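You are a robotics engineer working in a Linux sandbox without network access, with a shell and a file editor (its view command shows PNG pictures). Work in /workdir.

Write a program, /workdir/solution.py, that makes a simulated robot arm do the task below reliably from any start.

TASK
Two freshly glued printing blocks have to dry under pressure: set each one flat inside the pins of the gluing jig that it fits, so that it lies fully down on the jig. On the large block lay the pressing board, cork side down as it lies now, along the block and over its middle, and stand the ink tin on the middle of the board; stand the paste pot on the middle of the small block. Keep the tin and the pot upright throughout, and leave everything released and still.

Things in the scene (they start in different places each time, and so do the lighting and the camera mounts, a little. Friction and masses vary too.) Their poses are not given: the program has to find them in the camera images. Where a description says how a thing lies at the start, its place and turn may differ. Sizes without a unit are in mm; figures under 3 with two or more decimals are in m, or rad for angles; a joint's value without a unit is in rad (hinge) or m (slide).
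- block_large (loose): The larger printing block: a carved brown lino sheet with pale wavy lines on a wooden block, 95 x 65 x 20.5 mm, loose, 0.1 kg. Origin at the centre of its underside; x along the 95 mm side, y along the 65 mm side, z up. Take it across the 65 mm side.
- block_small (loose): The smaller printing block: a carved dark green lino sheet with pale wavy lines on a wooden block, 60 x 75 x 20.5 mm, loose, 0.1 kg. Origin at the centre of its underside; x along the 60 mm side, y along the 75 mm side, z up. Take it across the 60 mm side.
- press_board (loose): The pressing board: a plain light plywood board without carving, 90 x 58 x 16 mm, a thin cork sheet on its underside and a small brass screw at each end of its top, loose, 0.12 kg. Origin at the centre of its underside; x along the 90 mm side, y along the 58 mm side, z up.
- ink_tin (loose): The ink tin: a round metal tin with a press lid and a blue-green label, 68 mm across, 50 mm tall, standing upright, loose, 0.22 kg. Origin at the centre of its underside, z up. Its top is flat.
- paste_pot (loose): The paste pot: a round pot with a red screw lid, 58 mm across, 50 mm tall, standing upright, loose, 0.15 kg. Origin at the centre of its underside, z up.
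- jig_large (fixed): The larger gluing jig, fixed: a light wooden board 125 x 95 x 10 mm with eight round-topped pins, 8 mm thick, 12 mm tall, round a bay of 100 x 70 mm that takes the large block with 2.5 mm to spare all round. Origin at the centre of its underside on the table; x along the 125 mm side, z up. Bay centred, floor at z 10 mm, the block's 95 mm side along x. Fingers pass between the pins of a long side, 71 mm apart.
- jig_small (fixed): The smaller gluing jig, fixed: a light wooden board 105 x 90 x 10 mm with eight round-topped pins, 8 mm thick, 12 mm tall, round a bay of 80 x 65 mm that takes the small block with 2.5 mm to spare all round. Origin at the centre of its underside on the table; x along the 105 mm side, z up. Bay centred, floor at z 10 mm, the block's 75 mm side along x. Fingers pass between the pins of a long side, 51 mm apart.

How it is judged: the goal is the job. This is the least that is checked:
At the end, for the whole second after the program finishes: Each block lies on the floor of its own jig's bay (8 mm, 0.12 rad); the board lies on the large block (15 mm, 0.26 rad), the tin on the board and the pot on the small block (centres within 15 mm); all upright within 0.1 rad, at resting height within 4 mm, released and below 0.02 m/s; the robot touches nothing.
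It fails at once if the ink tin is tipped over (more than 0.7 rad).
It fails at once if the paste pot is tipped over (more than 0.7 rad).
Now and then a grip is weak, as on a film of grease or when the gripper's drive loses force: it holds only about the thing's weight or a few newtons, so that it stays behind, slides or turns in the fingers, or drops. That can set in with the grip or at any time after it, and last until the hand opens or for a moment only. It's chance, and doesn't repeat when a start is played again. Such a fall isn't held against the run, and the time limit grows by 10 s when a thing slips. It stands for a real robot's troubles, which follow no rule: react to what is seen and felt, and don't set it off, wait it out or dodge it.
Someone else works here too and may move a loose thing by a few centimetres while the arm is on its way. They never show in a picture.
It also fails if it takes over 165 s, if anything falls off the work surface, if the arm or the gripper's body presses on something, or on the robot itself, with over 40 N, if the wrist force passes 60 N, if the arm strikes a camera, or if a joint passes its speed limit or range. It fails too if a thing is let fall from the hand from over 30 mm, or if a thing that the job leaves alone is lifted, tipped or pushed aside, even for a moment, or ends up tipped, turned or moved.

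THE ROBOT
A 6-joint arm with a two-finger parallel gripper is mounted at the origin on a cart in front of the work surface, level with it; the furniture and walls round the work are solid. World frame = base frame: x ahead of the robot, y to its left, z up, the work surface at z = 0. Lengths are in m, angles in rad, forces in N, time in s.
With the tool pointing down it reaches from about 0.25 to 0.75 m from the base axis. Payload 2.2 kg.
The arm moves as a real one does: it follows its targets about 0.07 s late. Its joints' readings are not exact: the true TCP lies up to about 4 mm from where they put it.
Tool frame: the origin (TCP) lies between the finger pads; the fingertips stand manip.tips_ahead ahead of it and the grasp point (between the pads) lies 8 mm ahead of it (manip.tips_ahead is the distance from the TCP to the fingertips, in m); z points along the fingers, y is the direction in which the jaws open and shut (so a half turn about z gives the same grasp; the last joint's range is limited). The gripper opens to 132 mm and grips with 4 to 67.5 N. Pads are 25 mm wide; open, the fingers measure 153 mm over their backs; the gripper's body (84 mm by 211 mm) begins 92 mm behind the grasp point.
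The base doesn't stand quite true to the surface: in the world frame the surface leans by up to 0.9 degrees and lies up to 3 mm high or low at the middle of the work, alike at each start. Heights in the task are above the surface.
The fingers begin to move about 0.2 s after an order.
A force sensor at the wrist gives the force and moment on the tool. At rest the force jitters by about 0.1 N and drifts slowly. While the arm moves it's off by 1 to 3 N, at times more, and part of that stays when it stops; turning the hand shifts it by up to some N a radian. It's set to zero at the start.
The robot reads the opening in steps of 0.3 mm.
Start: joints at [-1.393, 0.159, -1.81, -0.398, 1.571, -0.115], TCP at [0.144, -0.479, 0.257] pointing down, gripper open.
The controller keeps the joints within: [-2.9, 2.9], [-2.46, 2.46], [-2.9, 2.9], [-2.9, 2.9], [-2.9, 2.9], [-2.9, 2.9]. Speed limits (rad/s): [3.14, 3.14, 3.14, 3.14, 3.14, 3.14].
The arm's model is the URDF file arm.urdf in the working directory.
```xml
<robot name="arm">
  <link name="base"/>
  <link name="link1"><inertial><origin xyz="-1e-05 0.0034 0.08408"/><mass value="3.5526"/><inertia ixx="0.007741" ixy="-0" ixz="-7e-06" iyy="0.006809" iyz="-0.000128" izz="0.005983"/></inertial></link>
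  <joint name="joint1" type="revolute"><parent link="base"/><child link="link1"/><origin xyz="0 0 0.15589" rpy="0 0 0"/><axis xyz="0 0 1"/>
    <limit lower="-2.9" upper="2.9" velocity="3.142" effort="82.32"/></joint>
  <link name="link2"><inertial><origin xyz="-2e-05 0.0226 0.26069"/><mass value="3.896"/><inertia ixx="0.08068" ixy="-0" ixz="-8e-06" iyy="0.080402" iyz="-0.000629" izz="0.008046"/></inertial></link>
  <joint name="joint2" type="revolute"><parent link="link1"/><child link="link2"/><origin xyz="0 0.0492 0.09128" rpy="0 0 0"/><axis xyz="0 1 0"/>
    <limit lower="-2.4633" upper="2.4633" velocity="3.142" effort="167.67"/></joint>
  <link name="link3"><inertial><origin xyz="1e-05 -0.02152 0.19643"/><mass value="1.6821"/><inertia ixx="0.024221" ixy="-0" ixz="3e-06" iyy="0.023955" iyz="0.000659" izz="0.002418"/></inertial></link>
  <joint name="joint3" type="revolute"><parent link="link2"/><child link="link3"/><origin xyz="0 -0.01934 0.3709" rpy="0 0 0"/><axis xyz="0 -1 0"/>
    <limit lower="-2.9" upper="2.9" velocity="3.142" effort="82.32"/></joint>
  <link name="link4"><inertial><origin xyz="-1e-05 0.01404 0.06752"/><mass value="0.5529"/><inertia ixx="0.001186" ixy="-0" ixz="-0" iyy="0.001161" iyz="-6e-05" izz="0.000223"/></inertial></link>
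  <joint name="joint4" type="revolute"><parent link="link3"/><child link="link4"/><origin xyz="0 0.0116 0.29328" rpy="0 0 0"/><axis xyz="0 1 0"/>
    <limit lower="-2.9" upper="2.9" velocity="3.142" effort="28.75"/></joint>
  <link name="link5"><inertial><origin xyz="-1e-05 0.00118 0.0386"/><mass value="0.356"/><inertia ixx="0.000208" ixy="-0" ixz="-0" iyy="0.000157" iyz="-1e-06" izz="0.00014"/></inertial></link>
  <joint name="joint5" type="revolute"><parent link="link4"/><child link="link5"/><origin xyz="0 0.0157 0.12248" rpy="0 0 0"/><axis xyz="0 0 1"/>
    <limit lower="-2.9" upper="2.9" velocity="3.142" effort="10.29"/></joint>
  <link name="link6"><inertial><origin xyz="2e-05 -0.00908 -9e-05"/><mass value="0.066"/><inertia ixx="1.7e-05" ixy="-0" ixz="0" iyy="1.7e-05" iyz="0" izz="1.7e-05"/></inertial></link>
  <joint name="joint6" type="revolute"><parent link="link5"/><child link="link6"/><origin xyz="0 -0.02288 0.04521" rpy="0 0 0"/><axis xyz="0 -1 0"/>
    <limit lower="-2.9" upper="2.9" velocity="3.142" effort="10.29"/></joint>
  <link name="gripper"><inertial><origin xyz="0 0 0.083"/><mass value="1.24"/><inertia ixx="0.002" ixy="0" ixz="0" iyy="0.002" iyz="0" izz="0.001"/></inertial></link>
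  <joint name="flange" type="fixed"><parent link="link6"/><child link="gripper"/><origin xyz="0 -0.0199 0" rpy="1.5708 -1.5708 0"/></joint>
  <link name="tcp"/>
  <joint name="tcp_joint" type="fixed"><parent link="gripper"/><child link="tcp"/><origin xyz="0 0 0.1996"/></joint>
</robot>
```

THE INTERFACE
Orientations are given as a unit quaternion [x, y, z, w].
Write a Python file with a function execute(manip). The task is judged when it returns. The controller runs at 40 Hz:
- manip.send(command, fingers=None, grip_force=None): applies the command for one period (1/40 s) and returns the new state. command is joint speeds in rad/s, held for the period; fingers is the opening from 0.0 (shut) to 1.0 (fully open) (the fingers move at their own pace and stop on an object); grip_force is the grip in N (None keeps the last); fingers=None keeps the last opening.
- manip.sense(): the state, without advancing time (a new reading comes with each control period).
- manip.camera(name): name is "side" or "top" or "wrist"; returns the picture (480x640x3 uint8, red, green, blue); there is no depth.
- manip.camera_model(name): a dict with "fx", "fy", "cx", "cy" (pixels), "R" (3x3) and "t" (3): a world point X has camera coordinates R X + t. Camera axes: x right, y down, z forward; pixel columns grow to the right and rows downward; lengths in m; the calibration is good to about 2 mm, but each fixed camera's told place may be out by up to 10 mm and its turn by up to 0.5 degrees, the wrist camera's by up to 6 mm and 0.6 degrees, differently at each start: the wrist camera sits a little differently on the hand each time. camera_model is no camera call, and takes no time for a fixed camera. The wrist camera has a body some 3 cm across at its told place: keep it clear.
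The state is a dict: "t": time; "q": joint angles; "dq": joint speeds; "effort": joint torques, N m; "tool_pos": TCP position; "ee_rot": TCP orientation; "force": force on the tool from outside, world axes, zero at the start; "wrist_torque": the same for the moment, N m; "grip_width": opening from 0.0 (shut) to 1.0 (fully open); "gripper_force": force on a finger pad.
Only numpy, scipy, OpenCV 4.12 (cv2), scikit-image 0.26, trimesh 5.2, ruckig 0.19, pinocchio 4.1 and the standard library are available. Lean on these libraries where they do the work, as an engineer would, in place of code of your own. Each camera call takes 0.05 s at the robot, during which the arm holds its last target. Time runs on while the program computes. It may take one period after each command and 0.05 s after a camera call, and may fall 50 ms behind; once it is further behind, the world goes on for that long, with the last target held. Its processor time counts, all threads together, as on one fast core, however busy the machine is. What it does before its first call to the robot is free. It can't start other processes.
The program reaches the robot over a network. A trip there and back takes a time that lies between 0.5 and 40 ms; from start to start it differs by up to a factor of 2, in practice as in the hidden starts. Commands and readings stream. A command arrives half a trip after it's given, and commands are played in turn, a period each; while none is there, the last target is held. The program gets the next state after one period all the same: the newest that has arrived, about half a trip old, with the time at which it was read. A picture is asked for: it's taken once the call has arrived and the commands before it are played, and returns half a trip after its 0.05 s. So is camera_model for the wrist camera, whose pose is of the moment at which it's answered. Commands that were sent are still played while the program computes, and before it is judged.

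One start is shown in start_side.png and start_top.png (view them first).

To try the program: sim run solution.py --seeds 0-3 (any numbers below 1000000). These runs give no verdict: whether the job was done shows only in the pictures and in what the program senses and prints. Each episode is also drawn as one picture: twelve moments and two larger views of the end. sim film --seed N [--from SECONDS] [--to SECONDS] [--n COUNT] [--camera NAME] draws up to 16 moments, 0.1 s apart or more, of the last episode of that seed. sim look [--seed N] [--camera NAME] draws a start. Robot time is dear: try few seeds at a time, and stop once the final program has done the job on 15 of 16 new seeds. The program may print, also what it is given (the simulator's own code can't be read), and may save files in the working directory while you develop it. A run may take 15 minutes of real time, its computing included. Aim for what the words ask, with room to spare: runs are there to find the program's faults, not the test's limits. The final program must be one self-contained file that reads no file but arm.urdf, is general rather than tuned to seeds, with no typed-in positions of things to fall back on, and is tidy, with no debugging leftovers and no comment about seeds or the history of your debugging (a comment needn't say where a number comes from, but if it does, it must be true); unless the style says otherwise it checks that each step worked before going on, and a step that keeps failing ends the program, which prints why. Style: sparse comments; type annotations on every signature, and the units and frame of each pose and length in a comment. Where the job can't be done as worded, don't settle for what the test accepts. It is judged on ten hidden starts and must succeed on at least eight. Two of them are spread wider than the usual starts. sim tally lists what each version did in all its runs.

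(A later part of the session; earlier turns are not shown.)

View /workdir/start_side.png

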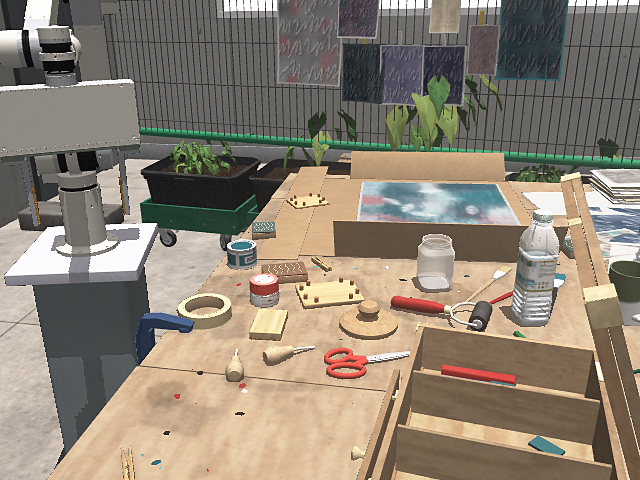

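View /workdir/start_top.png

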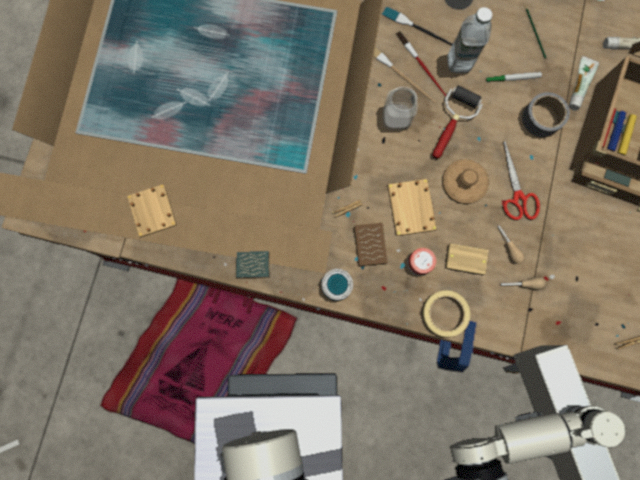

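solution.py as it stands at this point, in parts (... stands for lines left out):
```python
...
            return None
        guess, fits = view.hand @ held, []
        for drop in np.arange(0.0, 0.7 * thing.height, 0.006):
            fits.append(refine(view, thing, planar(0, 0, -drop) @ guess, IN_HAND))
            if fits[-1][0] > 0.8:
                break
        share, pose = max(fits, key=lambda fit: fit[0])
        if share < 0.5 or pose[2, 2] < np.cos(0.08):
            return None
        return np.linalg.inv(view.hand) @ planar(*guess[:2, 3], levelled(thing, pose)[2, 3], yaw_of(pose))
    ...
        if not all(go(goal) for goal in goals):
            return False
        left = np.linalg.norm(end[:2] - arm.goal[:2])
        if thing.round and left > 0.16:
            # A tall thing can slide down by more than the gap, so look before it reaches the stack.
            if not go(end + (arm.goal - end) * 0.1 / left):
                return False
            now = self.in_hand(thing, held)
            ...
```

```bash
cd /workdir; python - <<'E'
exec(open('ed.py').read())
rep('''            fits.append(refine(view, thing, planar(0, 0, -drop) @ guess, IN_HAND))
            if fits[-1][0] > 0.8:
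                break
        share, pose = max(fits, key=lambda fit: fit[0])
''','''            fits.append((drop, *refine(view, thing, planar(0, 0, -drop) @ guess, IN_HAND)))
            if fits[-1][1] > 0.8:
                break
        _, share, pose = max(fits, key=lambda fit: fit[1] - 8 * fit[0])
''')
rep("* 0.1 / left","* 0.115 / left");rep("left > 0.16","left > 0.17")
save()
E
sed -n 1,400p solution.py
```

```bash
cd /workdir; sed -n '401,$p' solution.py | head -330
```

```bash
cd /workdir; sed -n '731,$p' solution.py; awk 'length>120' solution.py
```

```text
"""Seat two printing blocks in their gluing jigs and weigh them down.

Units are m, rad, s and N throughout. A pose is a 4x4 matrix in the world (base)
frame unless its comment says otherwise. A thing's frame has its origin at the
centre of its underside, z up, x along its longer side; it is gripped along y.
"""

from __future__ import annotations

from collections.abc import Callable, Iterator
from dataclasses import dataclass, replace
from functools import cache
from typing import Any

import cv2
import numpy as np
import pinocchio as pin
from numpy.typing import ArrayLike, NDArray
from ruckig import InputParameter, Ruckig, Trajectory
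from scipy import fft
from scipy.ndimage import gaussian_filter1d
from scipy.optimize import least_squares
from scipy.spatial import Delaunay
from scipy.spatial.distance import cdist
from scipy.spatial.transform import Rotation

Array = NDArray[np.floating]

cv2.setNumThreads(1)


@dataclass(frozen=True)
class Thing:
    name: str
    length: float  # m, along its x
    width: float  # m, along its y
    height: float  # m
    look: str  # the picture cue that tells it from the others
    inset: float  # m by which the outline of its top looks set back
    sure: float  # least match score that counts as seeing it
    pins: tuple[tuple[float, float], ...] = ()  # m, own frame, first quadrant

    @property
    def round(self) -> bool:
        return self.length == self.width

    @property
    def radius(self) -> float:
        """Radius (m) of the circle round its footprint."""
        return self.width / 2 if self.round else float(np.hypot(self.length, self.width)) / 2


BLOCK_LARGE = Thing("large block", 0.095, 0.065, 0.0205, "carved", 0.0003, 0.8)
BLOCK_SMALL = Thing("small block", 0.075, 0.060, 0.0205, "green", 0.0003, 1.0)
BOARD = Thing("pressing board", 0.090, 0.058, 0.016, "pale", 0.0003, 0.85)
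TIN = Thing("ink tin", 0.068, 0.068, 0.050, "teal", 0.0, 1.1)
POT = Thing("paste pot", 0.058, 0.058, 0.050, "red", 0.0006, 1.0)
JIG_LARGE = Thing("large jig", 0.125, 0.095, 0.010, "pins", 0.00085, 1.0, ((0.054, 0.0206), (0.0356, 0.039)))
JIG_SMALL = Thing("small jig", 0.105, 0.090, 0.010, "pins", 0.00085, 1.0, ((0.044, 0.0181), (0.0256, 0.0365)))
JIGS = (JIG_LARGE, JIG_SMALL)
SUPPORT = {BLOCK_LARGE: JIG_LARGE, BLOCK_SMALL: JIG_SMALL, BOARD: BLOCK_LARGE, TIN: BOARD, POT: BLOCK_SMALL}

PIN_RADIUS, PIN_HEIGHT = 0.004, 0.012  # m
SCREW_PLACE, SCREW_RADIUS = 0.0372, 0.003  # m, along the board from its middle
TIN_DISC, POT_LABEL = 0.0245, 0.0201  # m, radii of the discs on the two lids
REACH = (0.25, 0.78)  # m from the base axis
HAND_ROW = 335  # px; the gripper's body may hide the wrist picture below this row


class Failure(Exception):
    """A step did not work."""


# ---------------------------------------------------------------- geometry


def planar(x: float, y: float, z: float, yaw: float = 0.0) -> Array:
    """Upright pose at (x, y, z) m, turned by yaw rad."""
    return offset([x, y, z, 0.0, 0.0, yaw])


def offset(delta: ArrayLike) -> Array:
    """Pose from a shift (m) and a rotation vector (rad)."""
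    delta = np.asarray(delta, float)
    return pin.SE3(pin.exp3(delta[3:]), delta[:3]).homogeneous


def yaw_of(pose: Array) -> float:
    return float(np.arctan2(pose[1, 0], pose[0, 0]))


def wrap(angle: float, period: float = np.pi) -> float:
    return (angle + period / 2) % period - period / 2


def apply(pose: Array, points: Array) -> Array:
    return points @ pose[:3, :3].T + pose[:3, 3]


# ---------------------------------------------------------------- vision


@dataclass(frozen=True)
class View:
    image: Array  # RGB
    focal: Array  # px
    centre: Array  # px
    pose: Array  # the camera's
    rows: int  # px; rows from the top that show the scene
    hand: Array | None = None  # pose of the TCP, for a wrist picture

    def project(self, points: Array) -> Array:
        """Pixels of world points (m)."""
        local = (points - self.pose[:3, 3]) @ self.pose[:3, :3]
        return local[..., :2] / local[..., 2:] * self.focal + self.centre

    def shows(self, pixels: Array, margin: float = 0.0) -> NDArray[np.bool_]:
        return np.all((pixels >= margin) & (pixels < np.array([self.image.shape[1], self.rows]) - 1 - margin), axis=-1)

    def sample(self, pixels: Array) -> Array:
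        return cv2.remap(self.image, pixels.astype(np.float32), None, cv2.INTER_LINEAR, borderMode=cv2.BORDER_REPLICATE)


def camera_pose(model: dict[str, Any]) -> Array:
    rotation = np.asarray(model["R"], float).T
    return pin.SE3(rotation, -rotation @ np.asarray(model["t"], float)).homogeneous


def make_view(image: NDArray[np.uint8], model: dict[str, Any], rows: int) -> View:
    return View(image.astype(np.float32) + 4, np.array([model["fx"], model["fy"]]),
                np.array([model["cx"], model["cy"]]), camera_pose(model), rows)


def pin_places(thing: Thing) -> Array:
    """Pin axes, (x, y) m in the jig's frame."""
    return np.array([(sx * x, sy * y) for x, y in thing.pins for sx in (-1, 1) for sy in (-1, 1)]).reshape(-1, 2)


def beyond(thing: Thing, x: Array, y: Array) -> Array:
    """How far (m) points of the thing's frame lie outside its footprint; negative inside."""
    if thing.round:
        return np.hypot(x, y) - thing.radius
    return np.maximum(abs(x) - thing.length / 2, abs(y) - thing.width / 2)


def to_pins(thing: Thing, x: Array, y: Array) -> Array:
    """Distance (m) from points of the thing's frame to the nearest pin axis."""
    return np.min([np.full_like(x, np.inf), *(np.hypot(x - px, y - py) for px, py in pin_places(thing))], axis=0)


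def colour_change(change: Array) -> Array:
    """Reweigh relative RGB changes so that hue counts for more than light and shade."""
    grey = change.mean(axis=-1, keepdims=True)
    return (grey + 3.0 * (change - grey)) / np.float32(np.sqrt(3))


def cue_map(log_rgb: Array, look: str, cell: float) -> Array:
    """How much each cell (of side `cell` m) of a plan view shows a cue, 0 to 1."""
    red = log_rgb[..., 0] - log_rgb[..., 1]
    grey = log_rgb.mean(axis=2)
    if look == "teal":
        return np.clip((-red - 0.15) / 0.4, 0, 1)
    if look == "red":
        return np.clip((red - (log_rgb[..., 1] - log_rgb[..., 2])) / 0.25, 0, 1)
    if look == "green":
        return np.clip((0.08 - red) / 0.15, 0, 1) * np.clip((red + 0.7) / 0.2, 0, 1)
    if look == "pale":
        span = int(0.02 / cell) | 1
        return np.clip(0.5 + (grey - cv2.blur(grey, (span, span))) / 0.15, 0, 1)
    span = int(0.016 / cell) | 1 if look == "pins" else 3
    disc = cv2.getStructuringElement(cv2.MORPH_ELLIPSE if look == "pins" else cv2.MORPH_RECT, (span, span))
    if look == "pins":
        return np.clip(cv2.morphologyEx(grey, cv2.MORPH_BLACKHAT, disc) / 0.35, 0, 1)
    lines = np.clip(cv2.morphologyEx(grey, cv2.MORPH_TOPHAT, disc) / 0.1 - 0.4, 0, 1)
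    red = cv2.blur(red, (5, 5))
    brown = np.clip((red - 0.04) / 0.08, 0, 1) * np.clip((0.55 - red) / 0.1, 0, 1)
    return np.clip(3 * cv2.blur(lines * brown, (3, 3)), 0, 1)


@cache
def template(thing: Thing, yaw: float, cell: float) -> Array:
    """Plan-view kernel: the outline's doubled direction (two channels) and the cue."""
    half = int((thing.radius + 0.012) / cell)
    gx, gy = np.meshgrid(*[np.arange(-half, half + 1) * cell] * 2)
    x, y = np.cos(yaw) * gx + np.sin(yaw) * gy, np.cos(yaw) * gy - np.sin(yaw) * gx
    radius = np.hypot(x, y)
    outside = beyond(thing, x, y)
    on_side = abs(y) - thing.width / 2 > abs(x) - thing.length / 2
    normal = np.arctan2(gy, gx) if thing.round else yaw + np.pi / 2 * on_side
    rim = np.exp(-0.5 * (outside / (0.7 * cell)) ** 2)
    if thing.pins:
        to_pin = to_pins(thing, x, y)
        has, lacks = to_pin < PIN_RADIUS, (to_pin > 2 * PIN_RADIUS) & (outside < -0.003)
    elif thing is TIN:
        has, lacks = radius < TIN_DISC, (radius > TIN_DISC + 0.002) & (outside < 0.008)
    elif thing is POT:
        has, lacks = (radius > POT_LABEL) & (outside < 0), (radius < POT_LABEL) | (abs(outside - 0.008) < 0.003)
    elif thing is BLOCK_LARGE:
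        has, lacks = outside < -0.008, abs(outside + 0.002) < 0.002
    elif thing is BOARD:
        has, lacks = abs(outside + 0.003) < 0.002, abs(outside - 0.003) < 0.002
    else:
        has, lacks = outside < -0.003, abs(outside - 0.008) < 0.003
    rim /= rim.sum()
    cue = has / has.sum() - lacks / lacks.sum()
    return np.array([rim * np.cos(2 * normal), rim * np.sin(2 * normal), cue], np.float32)


def search(view: View, thing: Thing, centre: Array, extent: ArrayLike, cell: float,
           yaws: ArrayLike, apart: float) -> list[tuple[float, Array]]:
    """The three best (score, pose) matches, apart m from each other, within extent (x, y; m) of centre (m)."""
    half = int((thing.radius + 0.012) / cell)
    steps = np.ceil(np.asarray(extent) / cell).astype(int) + half
    xs, ys = (centre[i] + np.arange(-steps[i], steps[i] + 1) * cell for i in (0, 1))
    gx, gy = np.meshgrid(xs, ys)
    pixels = view.project(np.dstack([gx, gy, np.full_like(gx, centre[2] + thing.height)]))
    log_rgb = np.log(view.sample(pixels))
    dx, dy = (colour_change(cv2.Sobel(log_rgb, cv2.CV_32F, i, 1 - i, scale=1 / 8)) for i in (1, 0))
    xx, yy, xy = (dx * dx).sum(2), (dy * dy).sum(2), (dx * dy).sum(2)
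    energy = xx + yy + 0.035**2
    features = np.dstack([(xx - yy) / energy, 2 * xy / energy, cue_map(log_rgb, thing.look, cell)])
    features = (features * view.shows(pixels)[..., None]).astype(np.float32)

    yaws = np.zeros(1) if thing.round else np.round(np.asarray(yaws), 2)
    size = [fft.next_fast_len(n, real=True) for n in gx.shape]
    spectrum = fft.rfft2(features.transpose(2, 0, 1), size)
    scores = np.array([fft.irfft2((spectrum * fft.rfft2(template(thing, yaw, cell), size).conj()).sum(axis=0), size)
                       for yaw in yaws])[:, :len(ys) - 2 * half, :len(xs) - 2 * half]
    gx, gy = gx[half:-half, half:-half], gy[half:-half, half:-half]
    best = np.where((np.hypot(gx, gy) > REACH[0]) & (np.hypot(gx, gy) < REACH[1]), scores.max(axis=0), -1)
    matches = []
    for _ in range(3):
        at = np.unravel_index(best.argmax(), best.shape)
        matches.append((float(best[at]), planar(gx[at], gy[at], centre[2], yaws[scores[:, at[0], at[1]].argmax()])))
        best[np.hypot(gx - gx[at], gy - gy[at]) < apart] = -1
    return matches


def survey(view: View, thing: Thing) -> list[tuple[float, Array]]:
    """Likely (score, pose) matches anywhere within reach in front of the robot, best first."""
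    middle, depth = (REACH[1] + REACH[0]) / 2, (REACH[1] - REACH[0]) / 2
    return search(view, thing, np.array([middle, 0, 0]), (depth, 0.62), 0.003, np.arange(0, np.pi, np.pi / 24), 0.04)


@dataclass(frozen=True)
class Edges:
    """Model edge points and where a picture shows them."""

    points: Array  # m, thing's frame
    pixels: Array
    normals: Array  # unit, in the picture
    expected: int  # model points that lie within the picture

    def misfit(self, view: View, pose: Array) -> Array:
        """Distances (px) of the model's edges, at pose, from the seen ones."""
        return ((view.project(apply(pose, self.points)) - self.pixels) * self.normals).sum(axis=1)

    def share(self, view: View, pose: Array) -> float:
        """Share of the visible model that the picture confirms."""
        return float((abs(self.misfit(view, pose)) < 1.0).sum() / max(self.expected, 30))


def circle(count: int) -> Array:
    angles = np.arange(count) * 2 * np.pi / count
    return np.column_stack([np.cos(angles), np.sin(angles), np.zeros(count)])


def outline(thing: Thing, eye: Array) -> tuple[Array, Array, Array]:
    """Edge points (m, own frame) seen from eye (m, own frame), their outward normals, and
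    whether the picture brightens (1) or darkens (-1) outwards, or may do either (0)."""
    top = np.array([0, 0, thing.height])
    parts = []
    if thing.round:
        ring = circle(60)
        parts.append((top + (thing.radius - thing.inset) * ring, ring, 0))
        parts.append((top + (TIN_DISC if thing is TIN else POT_LABEL) * ring, ring, 1 if thing is TIN else -1))
    else:
        pale = thing.look in ("pins", "pale")
        half = np.array([thing.length, thing.width, 0]) / 2 - [thing.inset, thing.inset, 0]
        for normal in circle(4).round():
            along = np.cross([0, 0, 1], normal)
            end = abs(along @ half) - 0.003
            points = top + half * normal + np.outer(np.linspace(-end, end, int(end / 0.001)), along)
            parts.append((points, np.tile(normal, (len(points), 1)), -1 if pale else 0))
    if thing is BOARD:
        ring = circle(24)
        parts += [(top + [x, 0, 0] + SCREW_RADIUS * ring, ring, 0) for x in (-SCREW_PLACE, SCREW_PLACE)]
    for x, y in pin_places(thing):
        ring = circle(12)
        points = top + [x, y, 0] + PIN_RADIUS * ring
        points[ring @ (eye - [x, y, 0]) < 0, 2] += PIN_HEIGHT - PIN_RADIUS
        parts.append((points, ring, 1))
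    return (np.vstack([p[0] for p in parts]), np.vstack([p[1] for p in parts]),
            np.concatenate([np.full(len(p[0]), p[2]) for p in parts]))


def find_edges(view: View, thing: Thing, pose: Array, span: float) -> Edges:
    """Look for the thing's edges within span px of where pose puts them."""
    points, normals, sense = outline(thing, apply(np.linalg.inv(pose), view.pose[:3, 3]))
    pixels = view.project(apply(pose, points))
    along = view.project(apply(pose, points + 1e-4 * np.cross([0, 0, 1], normals))) - pixels
    along /= np.linalg.norm(along, axis=1, keepdims=True)
    across = np.column_stack([-along[:, 1], along[:, 0]])
    shown = view.shows(pixels, 2.0)

    step = 0.25
    shifts = np.arange(-span - 2, span + 2 + step, step)
    rays = pixels[:, None] + shifts[:, None] * across[:, None]
    profile = np.mean([view.sample(rays + k * along[:, None]) for k in (-1, 0, 1)], axis=0)
    slope = gaussian_filter1d(profile, 0.5 / step, axis=1, order=1) / step
    change = slope / profile.mean(axis=1, keepdims=True)
    strength = np.linalg.norm(colour_change(change), axis=2)
    strength *= sense[:, None] * change.sum(axis=2) >= 0
    peak = (strength > np.roll(strength, 1, 1)) & (strength >= np.roll(strength, -1, 1))
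    peak &= (strength > 0.012) & (abs(shifts) <= span)
    merit = peak * strength / (strength + 0.05) * np.exp(-0.5 * (shifts / span) ** 2)
    if not thing.round and not thing.pins:
        merit *= np.exp(-0.2 * shifts)  # its side and its shadow add edges just outside the true one
    keep = shown & peak.any(axis=1)
    found = rays[np.arange(len(rays)), merit.argmax(axis=1)]
    return Edges(points[keep], found[keep], across[keep], int(shown.sum()))


def solve(misfit: Callable[[Array], Array], spread: Array, start: Array, scale: float) -> Array:
    """Robust fit of parameters that are a priori zero within spread; misfits and scale in px."""
    def residuals(x: Array) -> Array:
        r = misfit(x * spread) / scale
        return np.concatenate([0.4 * np.sign(r) * np.sqrt(np.log1p(r * r)), x])

    return least_squares(residuals, start / spread, method="lm", diff_step=1e-4, ftol=1e-4, xtol=1e-4).x * spread


def refine(view: View, thing: Thing, guess: Array, spread: ArrayLike) -> tuple[float, Array]:
    """Fit the edges; spread is the doubt about the top face (own frame; 3 x m, 3 x rad). Gives (share, pose)."""
    up, down = planar(0, 0, thing.height), planar(0, 0, -thing.height)

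    def moved(delta: Array) -> Array:
        return guess @ up @ offset(delta) @ down

    delta = np.zeros(6)
    for span in (6.0, 3.0, 2.0):
        edges = find_edges(view, thing, moved(delta), span)
        delta = solve(lambda d: edges.misfit(view, moved(d)), np.asarray(spread), delta, span / 4)
    return edges.share(view, moved(delta)), moved(delta)


def levelled(thing: Thing, pose: Array) -> Array:
    """The upright pose with the same middle of the top face; one picture tells little about tilt."""
    return planar(*(pose[:3, 3] + thing.height * (pose[:3, 2] - [0, 0, 1])), yaw_of(pose))


def recognise(view: View, thing: Thing, guesses: list[Array], extent: float, turn: float,
              spread: ArrayLike, strictness: float = 1.0) -> Array | None:
    """The thing's pose if the view shows it within extent (m) and turn (rad) of one of the guesses."""
    matches = []
    for guess in guesses:
        yaws = wrap(yaw_of(guess) + np.arange(-turn, turn + 0.01, 0.06))
        matches += search(view, thing, guess[:3, 3], (extent, extent), 0.0015, yaws, 0.006)
    matches.sort(key=lambda match: -match[0])
    fits = [(score, *refine(view, thing, pose, spread)) for score, pose in matches[:3] if score > matches[0][0] - 0.35]
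    score, share, pose = max(fits, key=lambda fit: fit[0] + 2 * fit[1])
    return levelled(thing, pose) if min(score / thing.sure, share / 0.62) > strictness else None


def calibrate(views: list[tuple[Thing, View, Array]], mount: Array) -> tuple[Array, dict[Thing, Array]]:
    """Fit the camera's mount (TCP frame) and the jigs' poses to wrist views, each with its own fit of a jig."""
    guesses = {jig: pose for jig, _, pose in views}
    edges = [find_edges(view, jig, pose, 2.0) for jig, view, pose in views]
    spread = np.array([0.004] * 3 + [0.008] * 3 + [0.02, 0.02, 0.02, 0.008, 0.008, 0.1] * len(guesses))

    def unpack(x: Array) -> tuple[Array, dict[Thing, Array]]:
        deltas = x.reshape(-1, 6)
        return mount @ offset(deltas[0]), {j: p @ offset(d) for (j, p), d in zip(guesses.items(), deltas[1:])}

    def misfit(x: Array) -> Array:
        camera, poses = unpack(x)
        return np.concatenate([e.misfit(replace(view, pose=view.hand @ camera), poses[jig])
                               for e, (jig, view, _) in zip(edges, views)])

    x = np.zeros(len(spread))
    for scale in (5.0, 0.6):
        x = solve(misfit, spread, x, scale)
    return unpack(x)


def clutter(view: View, points: Array) -> Array:
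    """How edgy the picture is, 0 to 1, over each patch of points (patches x samples x 3, m)."""
    log_rgb = np.log(cv2.GaussianBlur(view.image, (0, 0), 0.7))
    slopes = [colour_change(cv2.Sobel(log_rgb, cv2.CV_32F, i, 1 - i, scale=1 / 8)) for i in (0, 1)]
    edgy = np.clip(np.linalg.norm(np.dstack(slopes), axis=2) / 0.05 - 0.4, 0, 1).astype(np.float32)
    return replace(view, image=edgy).sample(view.project(points)).mean(axis=1)


# ---------------------------------------------------------------- arm


PERIOD = 1 / 40  # s
FULL_OPENING = 0.132  # m
PAD_WIDTH, FINGER_THICKNESS = 0.025, 0.0105  # m
DRIFT = 0.001  # m by which joint friction carries a descending hand away from the base
```

```text
GRIP_FORCE = 30.0  # N
CONTACT_FORCE = 4.0  # N
STIFFNESS = 7000.0  # N/m, of the arm pressing down
JOINT_RANGE = np.array([2.85, 2.4, 2.85, 2.85, 2.85, 2.85])  # rad
FLIP = offset([0, 0, 0, np.pi, 0, 0])  # upright frame to a tool frame that points down


class Arm:
    """Moves the hand, pointing down. A goal is the TCP's (x, y, z, yaw): m and rad, world frame."""

    def __init__(self, manip: Any) -> None:
        self.model = pin.buildModelFromUrdf("arm.urdf")
        self.data = self.model.createData()
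        self.frame = self.model.getFrameId("tcp")
        self.manip = manip
        self.tips = float(manip.tips_ahead)  # m ahead of the TCP
        self.state = manip.sense()
        self.joints = np.array(self.state["q"], float)
        self.goal = np.append(self.hand[:3, 3], yaw_of(self.hand))
        self.home = self.goal.copy()
        self.fingers = 1.0
        self.wrist_model = manip.camera_model("wrist")
        self.mount = np.linalg.inv(self.hand) @ camera_pose(self.wrist_model)  # camera, TCP frame

    @property
    def hand(self) -> Array:
        """The TCP's pose as read."""
        return pin.SE3(Rotation.from_quat(self.state["ee_rot"]).as_matrix(), np.array(self.state["tool_pos"])).homogeneous

    @property
    def opening(self) -> float:
        """Gap between the pads, m."""
        return self.state["grip_width"] * FULL_OPENING

    def solve_joints(self, goal: Array) -> Array:
        target, joints = planar(*goal) @ FLIP, self.joints.copy()
        for _ in range(20):
            pin.framesForwardKinematics(self.model, self.data, joints)
            now = self.data.oMf[self.frame]
            error = np.append(target[:3, 3] - now.translation, pin.log3(target[:3, :3] @ now.rotation.T))
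            if abs(error).max() < 1e-6 and np.all(abs(joints) < JOINT_RANGE):
                return joints
            jacobian = pin.computeFrameJacobian(self.model, self.data, joints, self.frame, pin.LOCAL_WORLD_ALIGNED)
            joints += np.linalg.lstsq(jacobian, error, rcond=1e-4)[0]
        raise Failure(f"the hand cannot reach {np.round(goal, 3)}")

    def step(self, goal: Array) -> None:
        joints = self.solve_joints(goal)
        speeds = (joints - self.joints) / PERIOD
        speeds /= max(1.0, abs(speeds).max() / 2.6)
        self.state = self.manip.send(speeds, fingers=self.fingers, grip_force=GRIP_FORCE)
        self.joints, self.goal = self.joints + speeds * PERIOD, goal.copy()

    def wait(self, seconds: float) -> None:
        for _ in range(round(seconds / PERIOD)):
            self.step(self.goal)

    def path(self, goal: ArrayLike, speed: float) -> Iterator[Array]:
        """One goal per period along a smooth straight line."""
        request, line = InputParameter(1), Trajectory(1)
        start, change = self.goal.copy(), np.asarray(goal, float) - self.goal
        length = max(np.linalg.norm(change[:3]), abs(change[3]) * speed / 1.7, 1e-6)
        request.current_position, request.target_position = [0.0], [length]
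        request.max_velocity, request.max_acceleration, request.max_jerk = [speed], [3.0 * speed + 0.2], [8.0]
        Ruckig(1).calculate(request, line)
        for time in np.arange(PERIOD, line.duration + PERIOD, PERIOD):
            yield start + change * line.at_time(min(time, line.duration))[0][0] / length

    def move(self, goal: ArrayLike, speed: float = 0.4, abort: Callable[[], bool] | None = None) -> bool:
        """Go straight to goal; False if abort stopped the hand on the way."""
        for point in self.path(goal, speed):
            drift = point - self.goal
            self.step(point)
            if abort is not None and abort():
                for share in (0.8, 0.6, 0.4, 0.2):
                    self.step(self.goal + share * drift)
                return False
        return True

    def move_to_height(self, z: float, speed: float = 0.25) -> None:
        self.move([*self.goal[:2], z, self.goal[3]], speed)

    def force(self) -> Array:
        """Mean wrist force (N, world axes) once the hand is at rest."""
        self.wait(0.1)
        readings = []
        for _ in range(4):
            self.step(self.goal)
            readings.append(self.state["force"])
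        return np.mean(readings, axis=0)

    def descend(self, z: float, speed: float) -> Array | None:
        """Go down to z (m). On meeting something, stop and give its force (N, world axes)."""
        free = self.force()
        while self.goal[2] > z + 1e-5:
            for point in self.path([*self.goal[:2], z, self.goal[3]], speed):
                self.step(point)
                if np.linalg.norm(self.state["force"] - free) > CONTACT_FORCE:
                    self.step(np.array([*point[:2], max(point[2], self.hand[2, 3] - 0.002), point[3]]))
                    push = self.force() - free
                    if np.linalg.norm(push) > 0.6 * CONTACT_FORCE:
                        return push
                    break
        return None

    def order_fingers(self, opening: float) -> None:
        self.fingers = float(np.clip(opening / FULL_OPENING, 0, 1))

    def await_fingers(self) -> None:
        """Wait until the fingers are where they were sent, or have stopped on something."""
        recent = []
        for _ in range(round(2.5 / PERIOD)):
            if abs(self.opening - self.fingers * FULL_OPENING) < 0.001:
                return
            self.step(self.goal)
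            recent.append(self.opening)
            if len(recent) > 18 and np.ptp(recent[-5:]) < 0.0005:
                return

    def wrist_view(self) -> View:
        self.wait(0.2)
        image = self.manip.camera("wrist")
        self.step(self.goal)
        return replace(make_view(image, self.wrist_model, HAND_ROW), pose=self.hand @ self.mount, hand=self.hand)

    def top_view(self) -> View:
        image = self.manip.camera("top")
        return make_view(image, self.manip.camera_model("top"), image.shape[0])


# ---------------------------------------------------------------- the job


TRAVEL_HEIGHT = 0.135  # m, TCP over the surface with the hand empty
SEATED = 0.006  # m; a block that stops less than this above the floor is past the pins' round tops
CARRY_GAP = 0.018  # m between a carried thing and what it passes over
ON_TABLE = (0.004, 0.004, 0.002, 0.002, 0.002, 0.05)  # doubt of a matched pose: 3 x m, 3 x rad
ANYHOW = (0.004, 0.004, 0.008, 0.05, 0.05, 0.05)
UNCALIBRATED = (0.004, 0.004, 0.01, 0.005, 0.005, 0.05)
STACKED = (0.004, 0.004, 0.006, 0.01, 0.01, 0.05)
IN_HAND = (0.001, 0.002, 0.003, 0.003, 0.02, 0.01)
JIG_VIEWS = ((0.0, 0.2, -0.06), (1.4, 0.11, 0.0), (0.0, 0.1, 0.0), (-1.4, 0.11, 0.0))  # turn rad, height m, aside m
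TRIES = 6


@dataclass(frozen=True)
class Grip:
    span: float  # m across the thing
    turn: float  # rad from the thing's x to the hand's
    along: float  # m from the thing's middle, along the hand's x
    tips: float  # m, fingertips over the thing's underside
    gap: float  # m between each open pad and the thing
    cost: float  # how much less it is liked than the plain grip
    low: bool  # whether the fingertips go down among flat clutter

    def fingers(self, pose: Array) -> Array:
        """Points (m, world) all over the undersides of the open fingers, for a thing at pose."""
        points = [(x, side * (self.span / 2 + self.gap + y), self.tips) for side in (-1, 1)
                  for x in np.linspace(-PAD_WIDTH / 2, PAD_WIDTH / 2, 11) for y in np.linspace(0, FINGER_THICKNESS, 5)]
        return apply(pose @ planar(0, 0, 0, self.turn) @ planar(self.along, 0, 0), np.array(points))


def grips(thing: Thing) -> list[Grip]:
    """Ways to take a thing that still let it be set in its place."""
    if thing.round:
        ways = [(thing.width, turn, 0.0, tips, 0.02 * abs(turn) + extra, not extra)
                for turn in np.linspace(-np.pi / 2, np.pi / 2, 13) for tips, extra in ((0.015, 0.0), (0.029, 0.15))]
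    elif thing is BOARD:
        ways = [(thing.width, 0.0, along, 0.005, 6 * abs(along), True) for along in np.linspace(-0.024, 0.024, 9)]
        ways += [(thing.length, np.pi / 2, along, 0.005, 0.35 + 6 * abs(along), True) for along in (-0.01, 0.0, 0.01)]
    else:
        # A low grip must pass between the jig's pins; a high one stays above them.
        room = SUPPORT[thing].pins[1][0] - PIN_RADIUS - PAD_WIDTH / 2 - 0.004
        high = PIN_HEIGHT + 0.001
        ways = [(thing.width, 0.0, along, 0.005, 6 * abs(along), True) for along in np.linspace(-room, room, 5)]
        ways += [(thing.width, 0.0, along, high, 0.2 + 6 * abs(along), False) for along in np.linspace(-0.02, 0.02, 5)]
        ways += [(thing.length, np.pi / 2, 0.0, high, 0.5, False)]
    return [Grip(span, turn, along, tips, gap, cost + extra, low)
            for span, turn, along, tips, cost, low in ways for gap, extra in ((0.0055, 0.0), (0.0035, 0.08))]


def bearing(point: Array) -> float:
    """Direction (rad) of a point from the base axis."""
    return float(np.arctan2(point[1], point[0]))


def aim(point: Array) -> Array:
    """Where (m) to send a descending hand so that it arrives at the point."""
    return point - DRIFT * np.array([np.cos(bearing(point)), np.sin(bearing(point)), 0.0])


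def hand_yaw(thing: Thing, pose: Array, turn: float = 0.0) -> float:
    """The hand's yaw (rad) over a thing, turn rad from its x, that turns the last joint least."""
    outward = bearing(pose[:3, 3])
    return outward if thing.round else outward + wrap(yaw_of(pose) + turn - outward)


def gap_to_segment(point: Array, start: Array, end: Array) -> float:
    share = np.clip((point - start) @ (end - start) / max((end - start) @ (end - start), 1e-9), 0, 1)
    return float(np.linalg.norm(start + share * (end - start) - point))


class Job:
    def __init__(self, manip: Any) -> None:
        self.arm = Arm(manip)
        self.top = self.arm.top_view()
        self.poses = {thing: survey(self.top, thing)[0][1] for thing in (*JIGS, *SUPPORT)}
        self.top_error = np.zeros(3)  # m, world minus what the top camera says
        self.bench = Delaunay([pose[:2, 3] for pose in self.poses.values()])
        self.parking: dict[Thing, Array] = {}  # the pose each thing was first taken from
        self.bumps: list[Array] = []  # points (m) under the fingers when they met something unseen
        self.disputed: set[Thing] = set()  # things whose far and close looks have just disagreed
        self.grip = grips(BLOCK_LARGE)[0]

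    def say(self, text: str) -> None:
        print(f"{self.arm.state['t']:6.1f} s  {text}")

    def surface(self, point: Array) -> float:
        """Height (m) of the work surface at a point, going by the two jigs."""
        a, b = (self.poses[jig][:3, 3] for jig in JIGS)
        return float(a[2] + (b[2] - a[2]) * (point[:2] - a[:2]) @ (b - a)[:2] / np.sum((b - a)[:2] ** 2))

    def target(self, thing: Thing) -> Array:
        """Where the thing belongs."""
        below = SUPPORT[thing]
        base = self.poses[below]
        floor = base[2, 3] if below.pins else self.target(below)[2, 3]
        return planar(*base[:2, 3], floor + below.height, yaw_of(base))

    # -- looking

    def look_at(self, point: Array, yaw: float, height: float = TRAVEL_HEIGHT, aside: float = 0.0) -> View:
        """Picture a point (m) from height (m, TCP over the surface), the hand aside m to the left."""
        arm = self.arm
        spot = apply(planar(*point[:2], 0, yaw), np.array([-0.04, aside, 0]))
        z = self.surface(point) + height
        safe = self.surface(arm.goal) + min(height, TRAVEL_HEIGHT)
        if arm.goal[2] < safe - 0.012:
            arm.move_to_height(safe)
        arm.order_fingers(max(arm.fingers * FULL_OPENING, 0.1))
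        arm.move([*spot[:2], z, yaw])
        return arm.wrist_view()

    def locate(self, thing: Thing, guess: Array, anyhow: bool) -> Array | None:
        """Look round the guess from up to three sides; anyhow if it may lie on something else."""
        yaw = hand_yaw(thing, guess)
        floor = self.surface(guess[:3, 3])
        for aside in (0.0, -0.08, 0.08):
            view = self.look_at(guess[:3, 3], yaw, aside=aside)
            lifts = (0.0, 0.012, 0.024, 0.036, 0.048) if anyhow else (0.0,)
            levels = [planar(*guess[:2, 3], floor + lift, yaw_of(guess)) for lift in lifts]
            pose = recognise(view, thing, levels, 0.08, np.pi / 2, ANYHOW if anyhow else ON_TABLE)
            if pose is not None:
                return pose
            anyhow = True
        return None

    def guesses(self, thing: Thing) -> Iterator[Array]:
        """Where it was last known, then what a fresh top picture suggests."""
        yield self.poses[thing]
        self.arm.move_to_height(self.arm.home[2])
        self.arm.move(self.arm.home)
        self.arm.wait(0.2)
        for _, pose in survey(self.arm.top_view(), thing):
            yield planar(*(pose[:3, 3] + self.top_error), yaw_of(pose))

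    def find(self, thing: Thing) -> Array:
        for guess in self.guesses(thing):
            pose = self.locate(thing, guess, thing in self.parking)
            if pose is not None:
                self.poses[thing] = pose
                return pose
        raise Failure(f"the {thing.name} is nowhere to be seen")

    # -- calibration

    def circle_jig(self, jig: Thing) -> tuple[Array, list[tuple[Thing, View, Array]]]:
        """Picture a jig with the hand turned several ways; gives the top camera's place for it (m) and the fits."""
        for _, rough in survey(self.top, jig):
            guess, fits = rough, []
            for count, (turn, height, aside) in enumerate(JIG_VIEWS):
                view = self.look_at(guess[:3, 3], bearing(rough[:3, 3]) + turn, height, aside)
                pose = recognise(view, jig, [guess], 0.045, 0.24, UNCALIBRATED)
                if pose is not None:
                    guess = self.poses[jig] = pose
                    fits.append((jig, view, pose))
                elif count > 0 and not fits:
                    break
            if len(fits) >= 2:
                return rough[:3, 3], fits
        raise Failure(f"the {jig.name} could not be measured")

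    def measure_jigs(self) -> None:
        """Fit the jigs and the wrist camera's mount together; a touch fixes the heights."""
        arm, views, rough = self.arm, [], {}
        near, far = sorted(JIGS, key=lambda jig: np.linalg.norm(self.poses[jig][:2, 3] - arm.goal[:2]))
        for jig in (near, far):
            rough[jig], fits = self.circle_jig(jig)
            views += fits
        for _ in range(2):
            arm.mount, poses = calibrate(views, arm.mount)
            views = [(j, replace(v, pose=v.hand @ arm.mount), poses[j]) for j, v, _ in views]

        rise = self.touch(poses[far][:3, 3] + [0, 0, far.height])
        arm.mount[2, 3] -= rise
        for jig, pose in poses.items():
            self.poses[jig] = planar(0, 0, rise) @ levelled(jig, pose)
        self.top_error[:2] = np.mean([self.poses[jig][:2, 3] - rough[jig][:2] for jig in JIGS], axis=0)
        for thing in SUPPORT:
            self.poses[thing][:3, 3] += self.top_error
            self.poses[thing][2, 3] = self.surface(self.poses[thing][:3, 3])
        self.say("jigs measured")

    def touch(self, point: Array) -> float:
        """Feel for a level face near a point (m); gives how far (m) above the point it lies."""
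        arm = self.arm
        arm.order_fingers(0.02)
        arm.move([*point[:2], point[2] + arm.tips + 0.06, bearing(point)])
        arm.await_fingers()
        arm.move_to_height(point[2] + arm.tips + 0.012)
        if arm.descend(arm.goal[2] - 0.026, 0.014) is None:
            raise Failure("the jig's floor was not felt")
        return arm.hand[2, 3] - arm.tips - point[2]

    # -- picking

    def neighbours(self, thing: Thing) -> list[Thing]:
        place = self.poses[thing][:2, 3]
        return [other for other, pose in self.poses.items() if other is not thing and
                np.linalg.norm(pose[:2, 3] - place) < thing.radius + other.radius + 0.05]
```

```text

    def blocked(self, thing: Thing, points: Array) -> NDArray[np.bool_]:
        """Which points (m) lie in or too near the other things, or where the fingers met something."""
        hit = np.zeros(len(points), bool)
        for other in self.neighbours(thing):
            x, y, z = apply(np.linalg.inv(self.poses[other]), points).T
            hit |= (beyond(other, x, y) < 0.003) & (z < other.height + 0.002)
            hit |= (to_pins(other, x, y) < PIN_RADIUS + 0.003) & (z < other.height + PIN_HEIGHT + 0.002)
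        for bump in self.bumps:
            hit |= (cdist(points[:, :2], bump[:, :2]).min(axis=1) < 0.003) & (points[:, 2] < bump[0, 2] + 0.001)
        return hit

    def choose_grip(self, thing: Thing, pose: Array) -> Grip:
        """The grip that leaves the fingers most room; the hand is where it has just seen the thing."""
        view = self.arm.wrist_view()
        for other in self.neighbours(thing):
            if not other.pins and other not in self.parking:
                seen = recognise(view, other, [self.poses[other]], 0.045, 0.4, ON_TABLE)
                self.poses[other] = self.poses[other] if seen is None else seen
        ways = grips(thing)
        fingers = np.array([grip.fingers(pose) for grip in ways])
        ground = np.dstack([fingers[..., :2], np.full(fingers.shape[:2], pose[2, 3] + 0.005)])
        # The hand's shadows show in one view only, and so do the thing's own sides.
        busy = np.minimum(clutter(self.top, ground - self.top_error), clutter(view, ground))
        hits = self.blocked(thing, fingers.reshape(-1, 3)).reshape(len(ways), -1).mean(axis=1)
        costs = [grip.cost + edgy * (1.0 if grip.low else 0.3) + (hit > 0) + 4 * hit
                 for grip, edgy, hit in zip(ways, busy, hits)]
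        return ways[int(np.argmin(costs))]

    def holds(self) -> bool:
        return abs(self.arm.opening - self.grip.span) < 0.005

    def in_hand(self, thing: Thing, held: Array) -> Array | None:
        """Update held (TCP frame) for sinking and skew; None if the thing has tipped or gone."""
        view = self.arm.wrist_view()
        if not self.holds():
            return None
        guess, fits = view.hand @ held, []
        for drop in np.arange(0.0, 0.7 * thing.height, 0.006):
            fits.append((drop, *refine(view, thing, planar(0, 0, -drop) @ guess, IN_HAND)))
            if fits[-1][1] > 0.8:
                break
        _, share, pose = max(fits, key=lambda fit: fit[1] - 8 * fit[0])
        if share < 0.5 or pose[2, 2] < np.cos(0.08):
            return None
        return np.linalg.inv(view.hand) @ planar(*guess[:2, 3], levelled(thing, pose)[2, 3], yaw_of(pose))

    def release(self) -> None:
        self.arm.order_fingers(max(self.arm.opening, self.grip.span) + 2 * self.grip.gap)
        self.arm.await_fingers()
        self.arm.wait(0.1)

    def grasp(self, thing: Thing) -> Array | None:
        """Close the hand on the thing; gives its pose in the TCP frame, or None with the hand open."""
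        arm = self.arm
        found = self.find(thing)
        flat = abs(found[2, 3] - self.surface(found[:3, 3])) < 0.006
        floor = (self.surface(found[:3, 3]) + found[2, 3]) / 2 if flat else found[2, 3]
        pose = planar(*found[:2, 3], floor, hand_yaw(thing, found))
        grip = self.grip = self.choose_grip(thing, pose)
        yaw = yaw_of(pose) + grip.turn if thing.round else hand_yaw(thing, pose, grip.turn)
        along = grip.along * np.cos(yaw - yaw_of(pose) - grip.turn)
        arm.order_fingers(grip.span + 2 * grip.gap)

        # Hovering a little short of the middle keeps both ends in the picture.
        hover = apply(planar(*pose[:3, 3], yaw), np.array([0.028 - (thing.length + thing.width - grip.span) / 2, 0, 0]))
        tops = [self.poses[other][2, 3] + other.height for other in self.neighbours(thing)]
        arm.move([*hover[:2], arm.goal[2], yaw])
        arm.move_to_height(max([floor + thing.height, *tops]) + 0.012 + arm.tips)
        arm.await_fingers()
        seen = recognise(arm.wrist_view(), thing, [pose], 0.05, 0.3, ON_TABLE if flat else ANYHOW)
        moved = seen is not None and np.linalg.norm(seen[:2, 3] - pose[:2, 3]) > 0.006
        if moved and thing not in self.disputed:
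            self.say(f"the {thing.name} is not where it was")
            self.disputed.add(thing)
            self.poses[thing] = seen
            return None
        self.disputed.discard(thing)
        if seen is None or moved:
            seen = pose  # the hand's shadow can spoil the close look

        skew = 0.0 if thing.round else wrap(yaw_of(seen) - yaw_of(pose))
        pose = self.poses[thing] = planar(*seen[:2, 3], floor, yaw_of(pose) + skew)
        self.parking.setdefault(thing, pose)
        place = apply(planar(*pose[:3, 3], yaw + skew), np.array([along, 0, grip.tips + arm.tips]))
        arm.move([*aim(place)[:2], arm.goal[2], yaw + skew], 0.1)
        if arm.descend(place[2], 0.025) is not None:
            high = arm.hand[2, 3] - place[2]
            arm.move_to_height(arm.hand[2, 3] + 0.003)
            if high > 0.003:
                self.say(f"the fingers met something beside the {thing.name}")
                self.bumps.append(grip.fingers(pose) + [0, 0, high])
                return None

        arm.order_fingers(0.0)
        arm.await_fingers()
        if not self.holds():
            self.say(f"the {thing.name} is not properly between the fingers")
            self.release()
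            return None
        held = np.linalg.inv(arm.hand) @ pose
        held[1, 3] = 0.0
        return held

    # -- carrying and placing

    def route(self, thing: Thing, end: Array) -> tuple[list[Array], float]:
        """Waypoints (x, y; m) to end that pass over little, and the height (m) for the thing's underside."""
        start = self.arm.goal[:2]

        def passed(points: list[Array]) -> list[Thing]:
            return [other for other, pose in self.poses.items() if other is not thing and
                    min(gap_to_segment(pose[:2, 3], a, b) for a, b in zip(points, points[1:]))
                    < other.radius + thing.radius + 0.02]

        def cost(points: list[Array]) -> float:
            return np.linalg.norm(np.diff(points, axis=0), axis=1).sum() + 0.15 * (len(passed(points)) + len(points))

        grid = np.mgrid[0:REACH[1]:0.04, -REACH[1]:REACH[1]:0.04].reshape(2, -1).T
        ways = [[start, end]] + [[start, via, end] for via in grid[self.bench.find_simplex(grid) >= 0]]
        best = min(ways, key=cost)
        tops = [self.poses[o][2, 3] + o.height + PIN_HEIGHT * bool(o.pins) for o in passed(best)]
        return best[1:], max([self.surface(start) + 0.025, self.surface(end) + 0.025, *tops]) + CARRY_GAP

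    def lift(self, thing: Thing, held: Array) -> bool:
        """Raise the thing a little and see that it comes along."""
        arm = self.arm

        def weak() -> bool:
            return arm.state["gripper_force"] < 0.4 * GRIP_FORCE

        before = self.in_hand(thing, held)
        if weak() or not arm.move(arm.goal + [0, 0, 0.008, 0], 0.06, weak):
            return False
        after = self.in_hand(thing, held)
        slid = before is not None and (after is None or after[2, 3] - before[2, 3] > 0.004)
        return self.holds() and not weak() and not slid

    def carry(self, thing: Thing, held: Array, target: Array, extra: float = 0.0) -> bool:
        """Bring the thing over the target, extra m higher than need be; False if it left the hand."""
        arm = self.arm

        def go(goal: ArrayLike) -> bool:
            return arm.move(goal, 0.25, lambda: not self.holds())

        waypoints, level = self.route(thing, target[:2, 3])
        z = max(level + extra + held[2, 3], arm.goal[2])
        end_yaw = hand_yaw(thing, target, self.grip.turn)
        yaws = np.linspace(arm.goal[3], end_yaw, len(waypoints) + 1)
        *goals, end = [np.array([*point, z, yaw]) for point, yaw in zip([arm.goal[:2], *waypoints], yaws)]
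        if not all(go(goal) for goal in goals):
            return False
        left = np.linalg.norm(end[:2] - arm.goal[:2])
        if thing.round and left > 0.17:
            # A tall thing can slide down by more than the gap, so look before it reaches the stack.
            if not go(end + (arm.goal - end) * 0.115 / left):
                return False
            now = self.in_hand(thing, held)
            sunk = 0.02 if now is None else now[2, 3] - held[2, 3]
            if sunk > 0.005:
                end[2] += sunk
                go(arm.goal + [0, 0, sunk, 0])
        return self.holds() and go(end)

    def lower(self, thing: Thing, held: Array, target: Array) -> bool:
        """Bring the held thing down on the target, giving way to pins; False if it stays too high."""
        arm = self.arm
        pins = PIN_HEIGHT if SUPPORT[thing].pins else 0.0
        now = self.in_hand(thing, held)
        if now is None:
            self.say(f"the {thing.name} may have shifted in the fingers")
        else:
            held = now
        yaw = arm.goal[3]
        if not thing.round:
            yaw += wrap(yaw_of(target) - yaw_of(planar(0, 0, 0, yaw) @ FLIP @ held))
        rest = target[:3, 3] - (planar(0, 0, 0, yaw) @ FLIP @ held)[:3, 3]
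        z = arm.goal[2] if now is None else min(arm.goal[2], rest[2] + pins + CARRY_GAP)
        arm.move([*aim(rest)[:2], z, yaw], 0.12)
        for _ in range(4):
            push = arm.descend(rest[2] - 0.005, 0.018)
            if push is None or not self.holds():
                return self.holds()
            high = arm.hand[2, 3] - rest[2]
            if pins and high > SEATED and (now := self.in_hand(thing, held)) is not None:
                high -= now[2, 3] - held[2, 3]
            if not pins or high < SEATED:
                arm.move_to_height(arm.goal[2] + max(push[2] - 2.0, 0.0) / STIFFNESS)
                return True
            self.say(f"the {thing.name} caught {1000 * high:.0f} mm above its place")
            if high > pins + 0.004 or np.linalg.norm(push[:2]) < 1.0:
                break
            arm.move_to_height(arm.goal[2] + 0.006)
            arm.move(arm.goal + [*(0.002 * push[:2] / np.linalg.norm(push[:2])), 0, 0], 0.05)
        arm.move_to_height(arm.goal[2] + 0.004)
        return False

    def set_down(self, thing: Thing, held: Array) -> None:
        """Let go here; what is still in the hand is first lowered until it meets something."""
        arm = self.arm
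        arm.wait(0.3)
        if arm.opening > 0.01:
            arm.descend(self.surface(arm.goal) + held[2, 3] - 0.003, 0.018)
        if arm.opening <= 0.01:
            arm.move_to_height(arm.goal[2] + 0.02)  # opening would drag a thing that the tips rest on
        self.release()
        self.poses[thing] = planar(*(arm.hand @ held)[:2, 3], self.surface(arm.goal), yaw_of(arm.hand @ held))

    def transfer(self, thing: Thing, target: Array) -> bool:
        """Pick the thing and let go of it at target; False, with the hand empty, if it did not get there."""
        held = self.grasp(thing)
        if held is None:
            return False
        if not (self.lift(thing, held) and self.carry(thing, held, target)):
            self.say(f"the {thing.name} slipped")
            self.set_down(thing, held)
            return False
        if self.lower(thing, held, target):
            self.release()
            self.poses[thing] = target
            return True
        # A block that will not go in is laid flat where it came from, to be gripped afresh.
        stuck = bool(SUPPORT[thing].pins) and self.holds()
        if stuck:
            self.carry(thing, held, self.parking[thing], extra=0.01)
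        self.set_down(thing, held)
        return not stuck

    def in_place(self, thing: Thing) -> bool:
        """Look whether the thing lies where it belongs."""
        target = self.target(thing)
        yaw = hand_yaw(thing, target)
        height = max(TRAVEL_HEIGHT, target[2, 3] + thing.height + 0.06)
        room = 0.0045 if SUPPORT[thing].pins else 0.007
        for aside in (0.0, -0.07, 0.07):
            view = self.look_at(target[:3, 3], yaw, height, aside)
            pose = recognise(view, thing, [target], 0.04, 0.36, STACKED, 0.85)
            if pose is None:
                continue
            off, high = np.linalg.norm(pose[:2, 3] - target[:2, 3]), pose[2, 3] - target[2, 3]
            turn = 0.0 if thing.round else wrap(yaw_of(pose) - yaw_of(target))
            self.say(f"{thing.name}: {1000 * off:.1f} mm off centre, {1000 * high:+.1f} mm high, turned {turn:+.2f} rad")
            self.poses[thing] = planar(*pose[:2, 3], target[2, 3], yaw_of(pose))
            if off < room and abs(high) < 0.005 and abs(turn) < 0.1:
                return True
        self.say(f"the {thing.name} is not in its place")
        return False

    def place(self, thing: Thing) -> None:
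        for _ in range(TRIES):
            if self.transfer(thing, self.target(thing)) and self.in_place(thing):
                return
        raise Failure(f"the {thing.name} could not be set in its place in {TRIES} tries")

    def run(self) -> None:
        self.measure_jigs()
        for thing in SUPPORT:
            self.place(thing)
        if not self.in_place(TIN):
            self.place(TIN)
        self.say("done")


def execute(manip: Any) -> None:
    try:
        Job(manip).run()
    except Failure as failure:
        print(f"Gave up: {failure}.")
        return pin.SE3(Rotation.from_quat(self.state["ee_rot"]).as_matrix(), np.array(self.state["tool_pos"])).homogeneous
            self.say(f"{thing.name}: {1000 * off:.1f} mm off centre, {1000 * high:+.1f} mm high, turned {turn:+.2f} rad")
```

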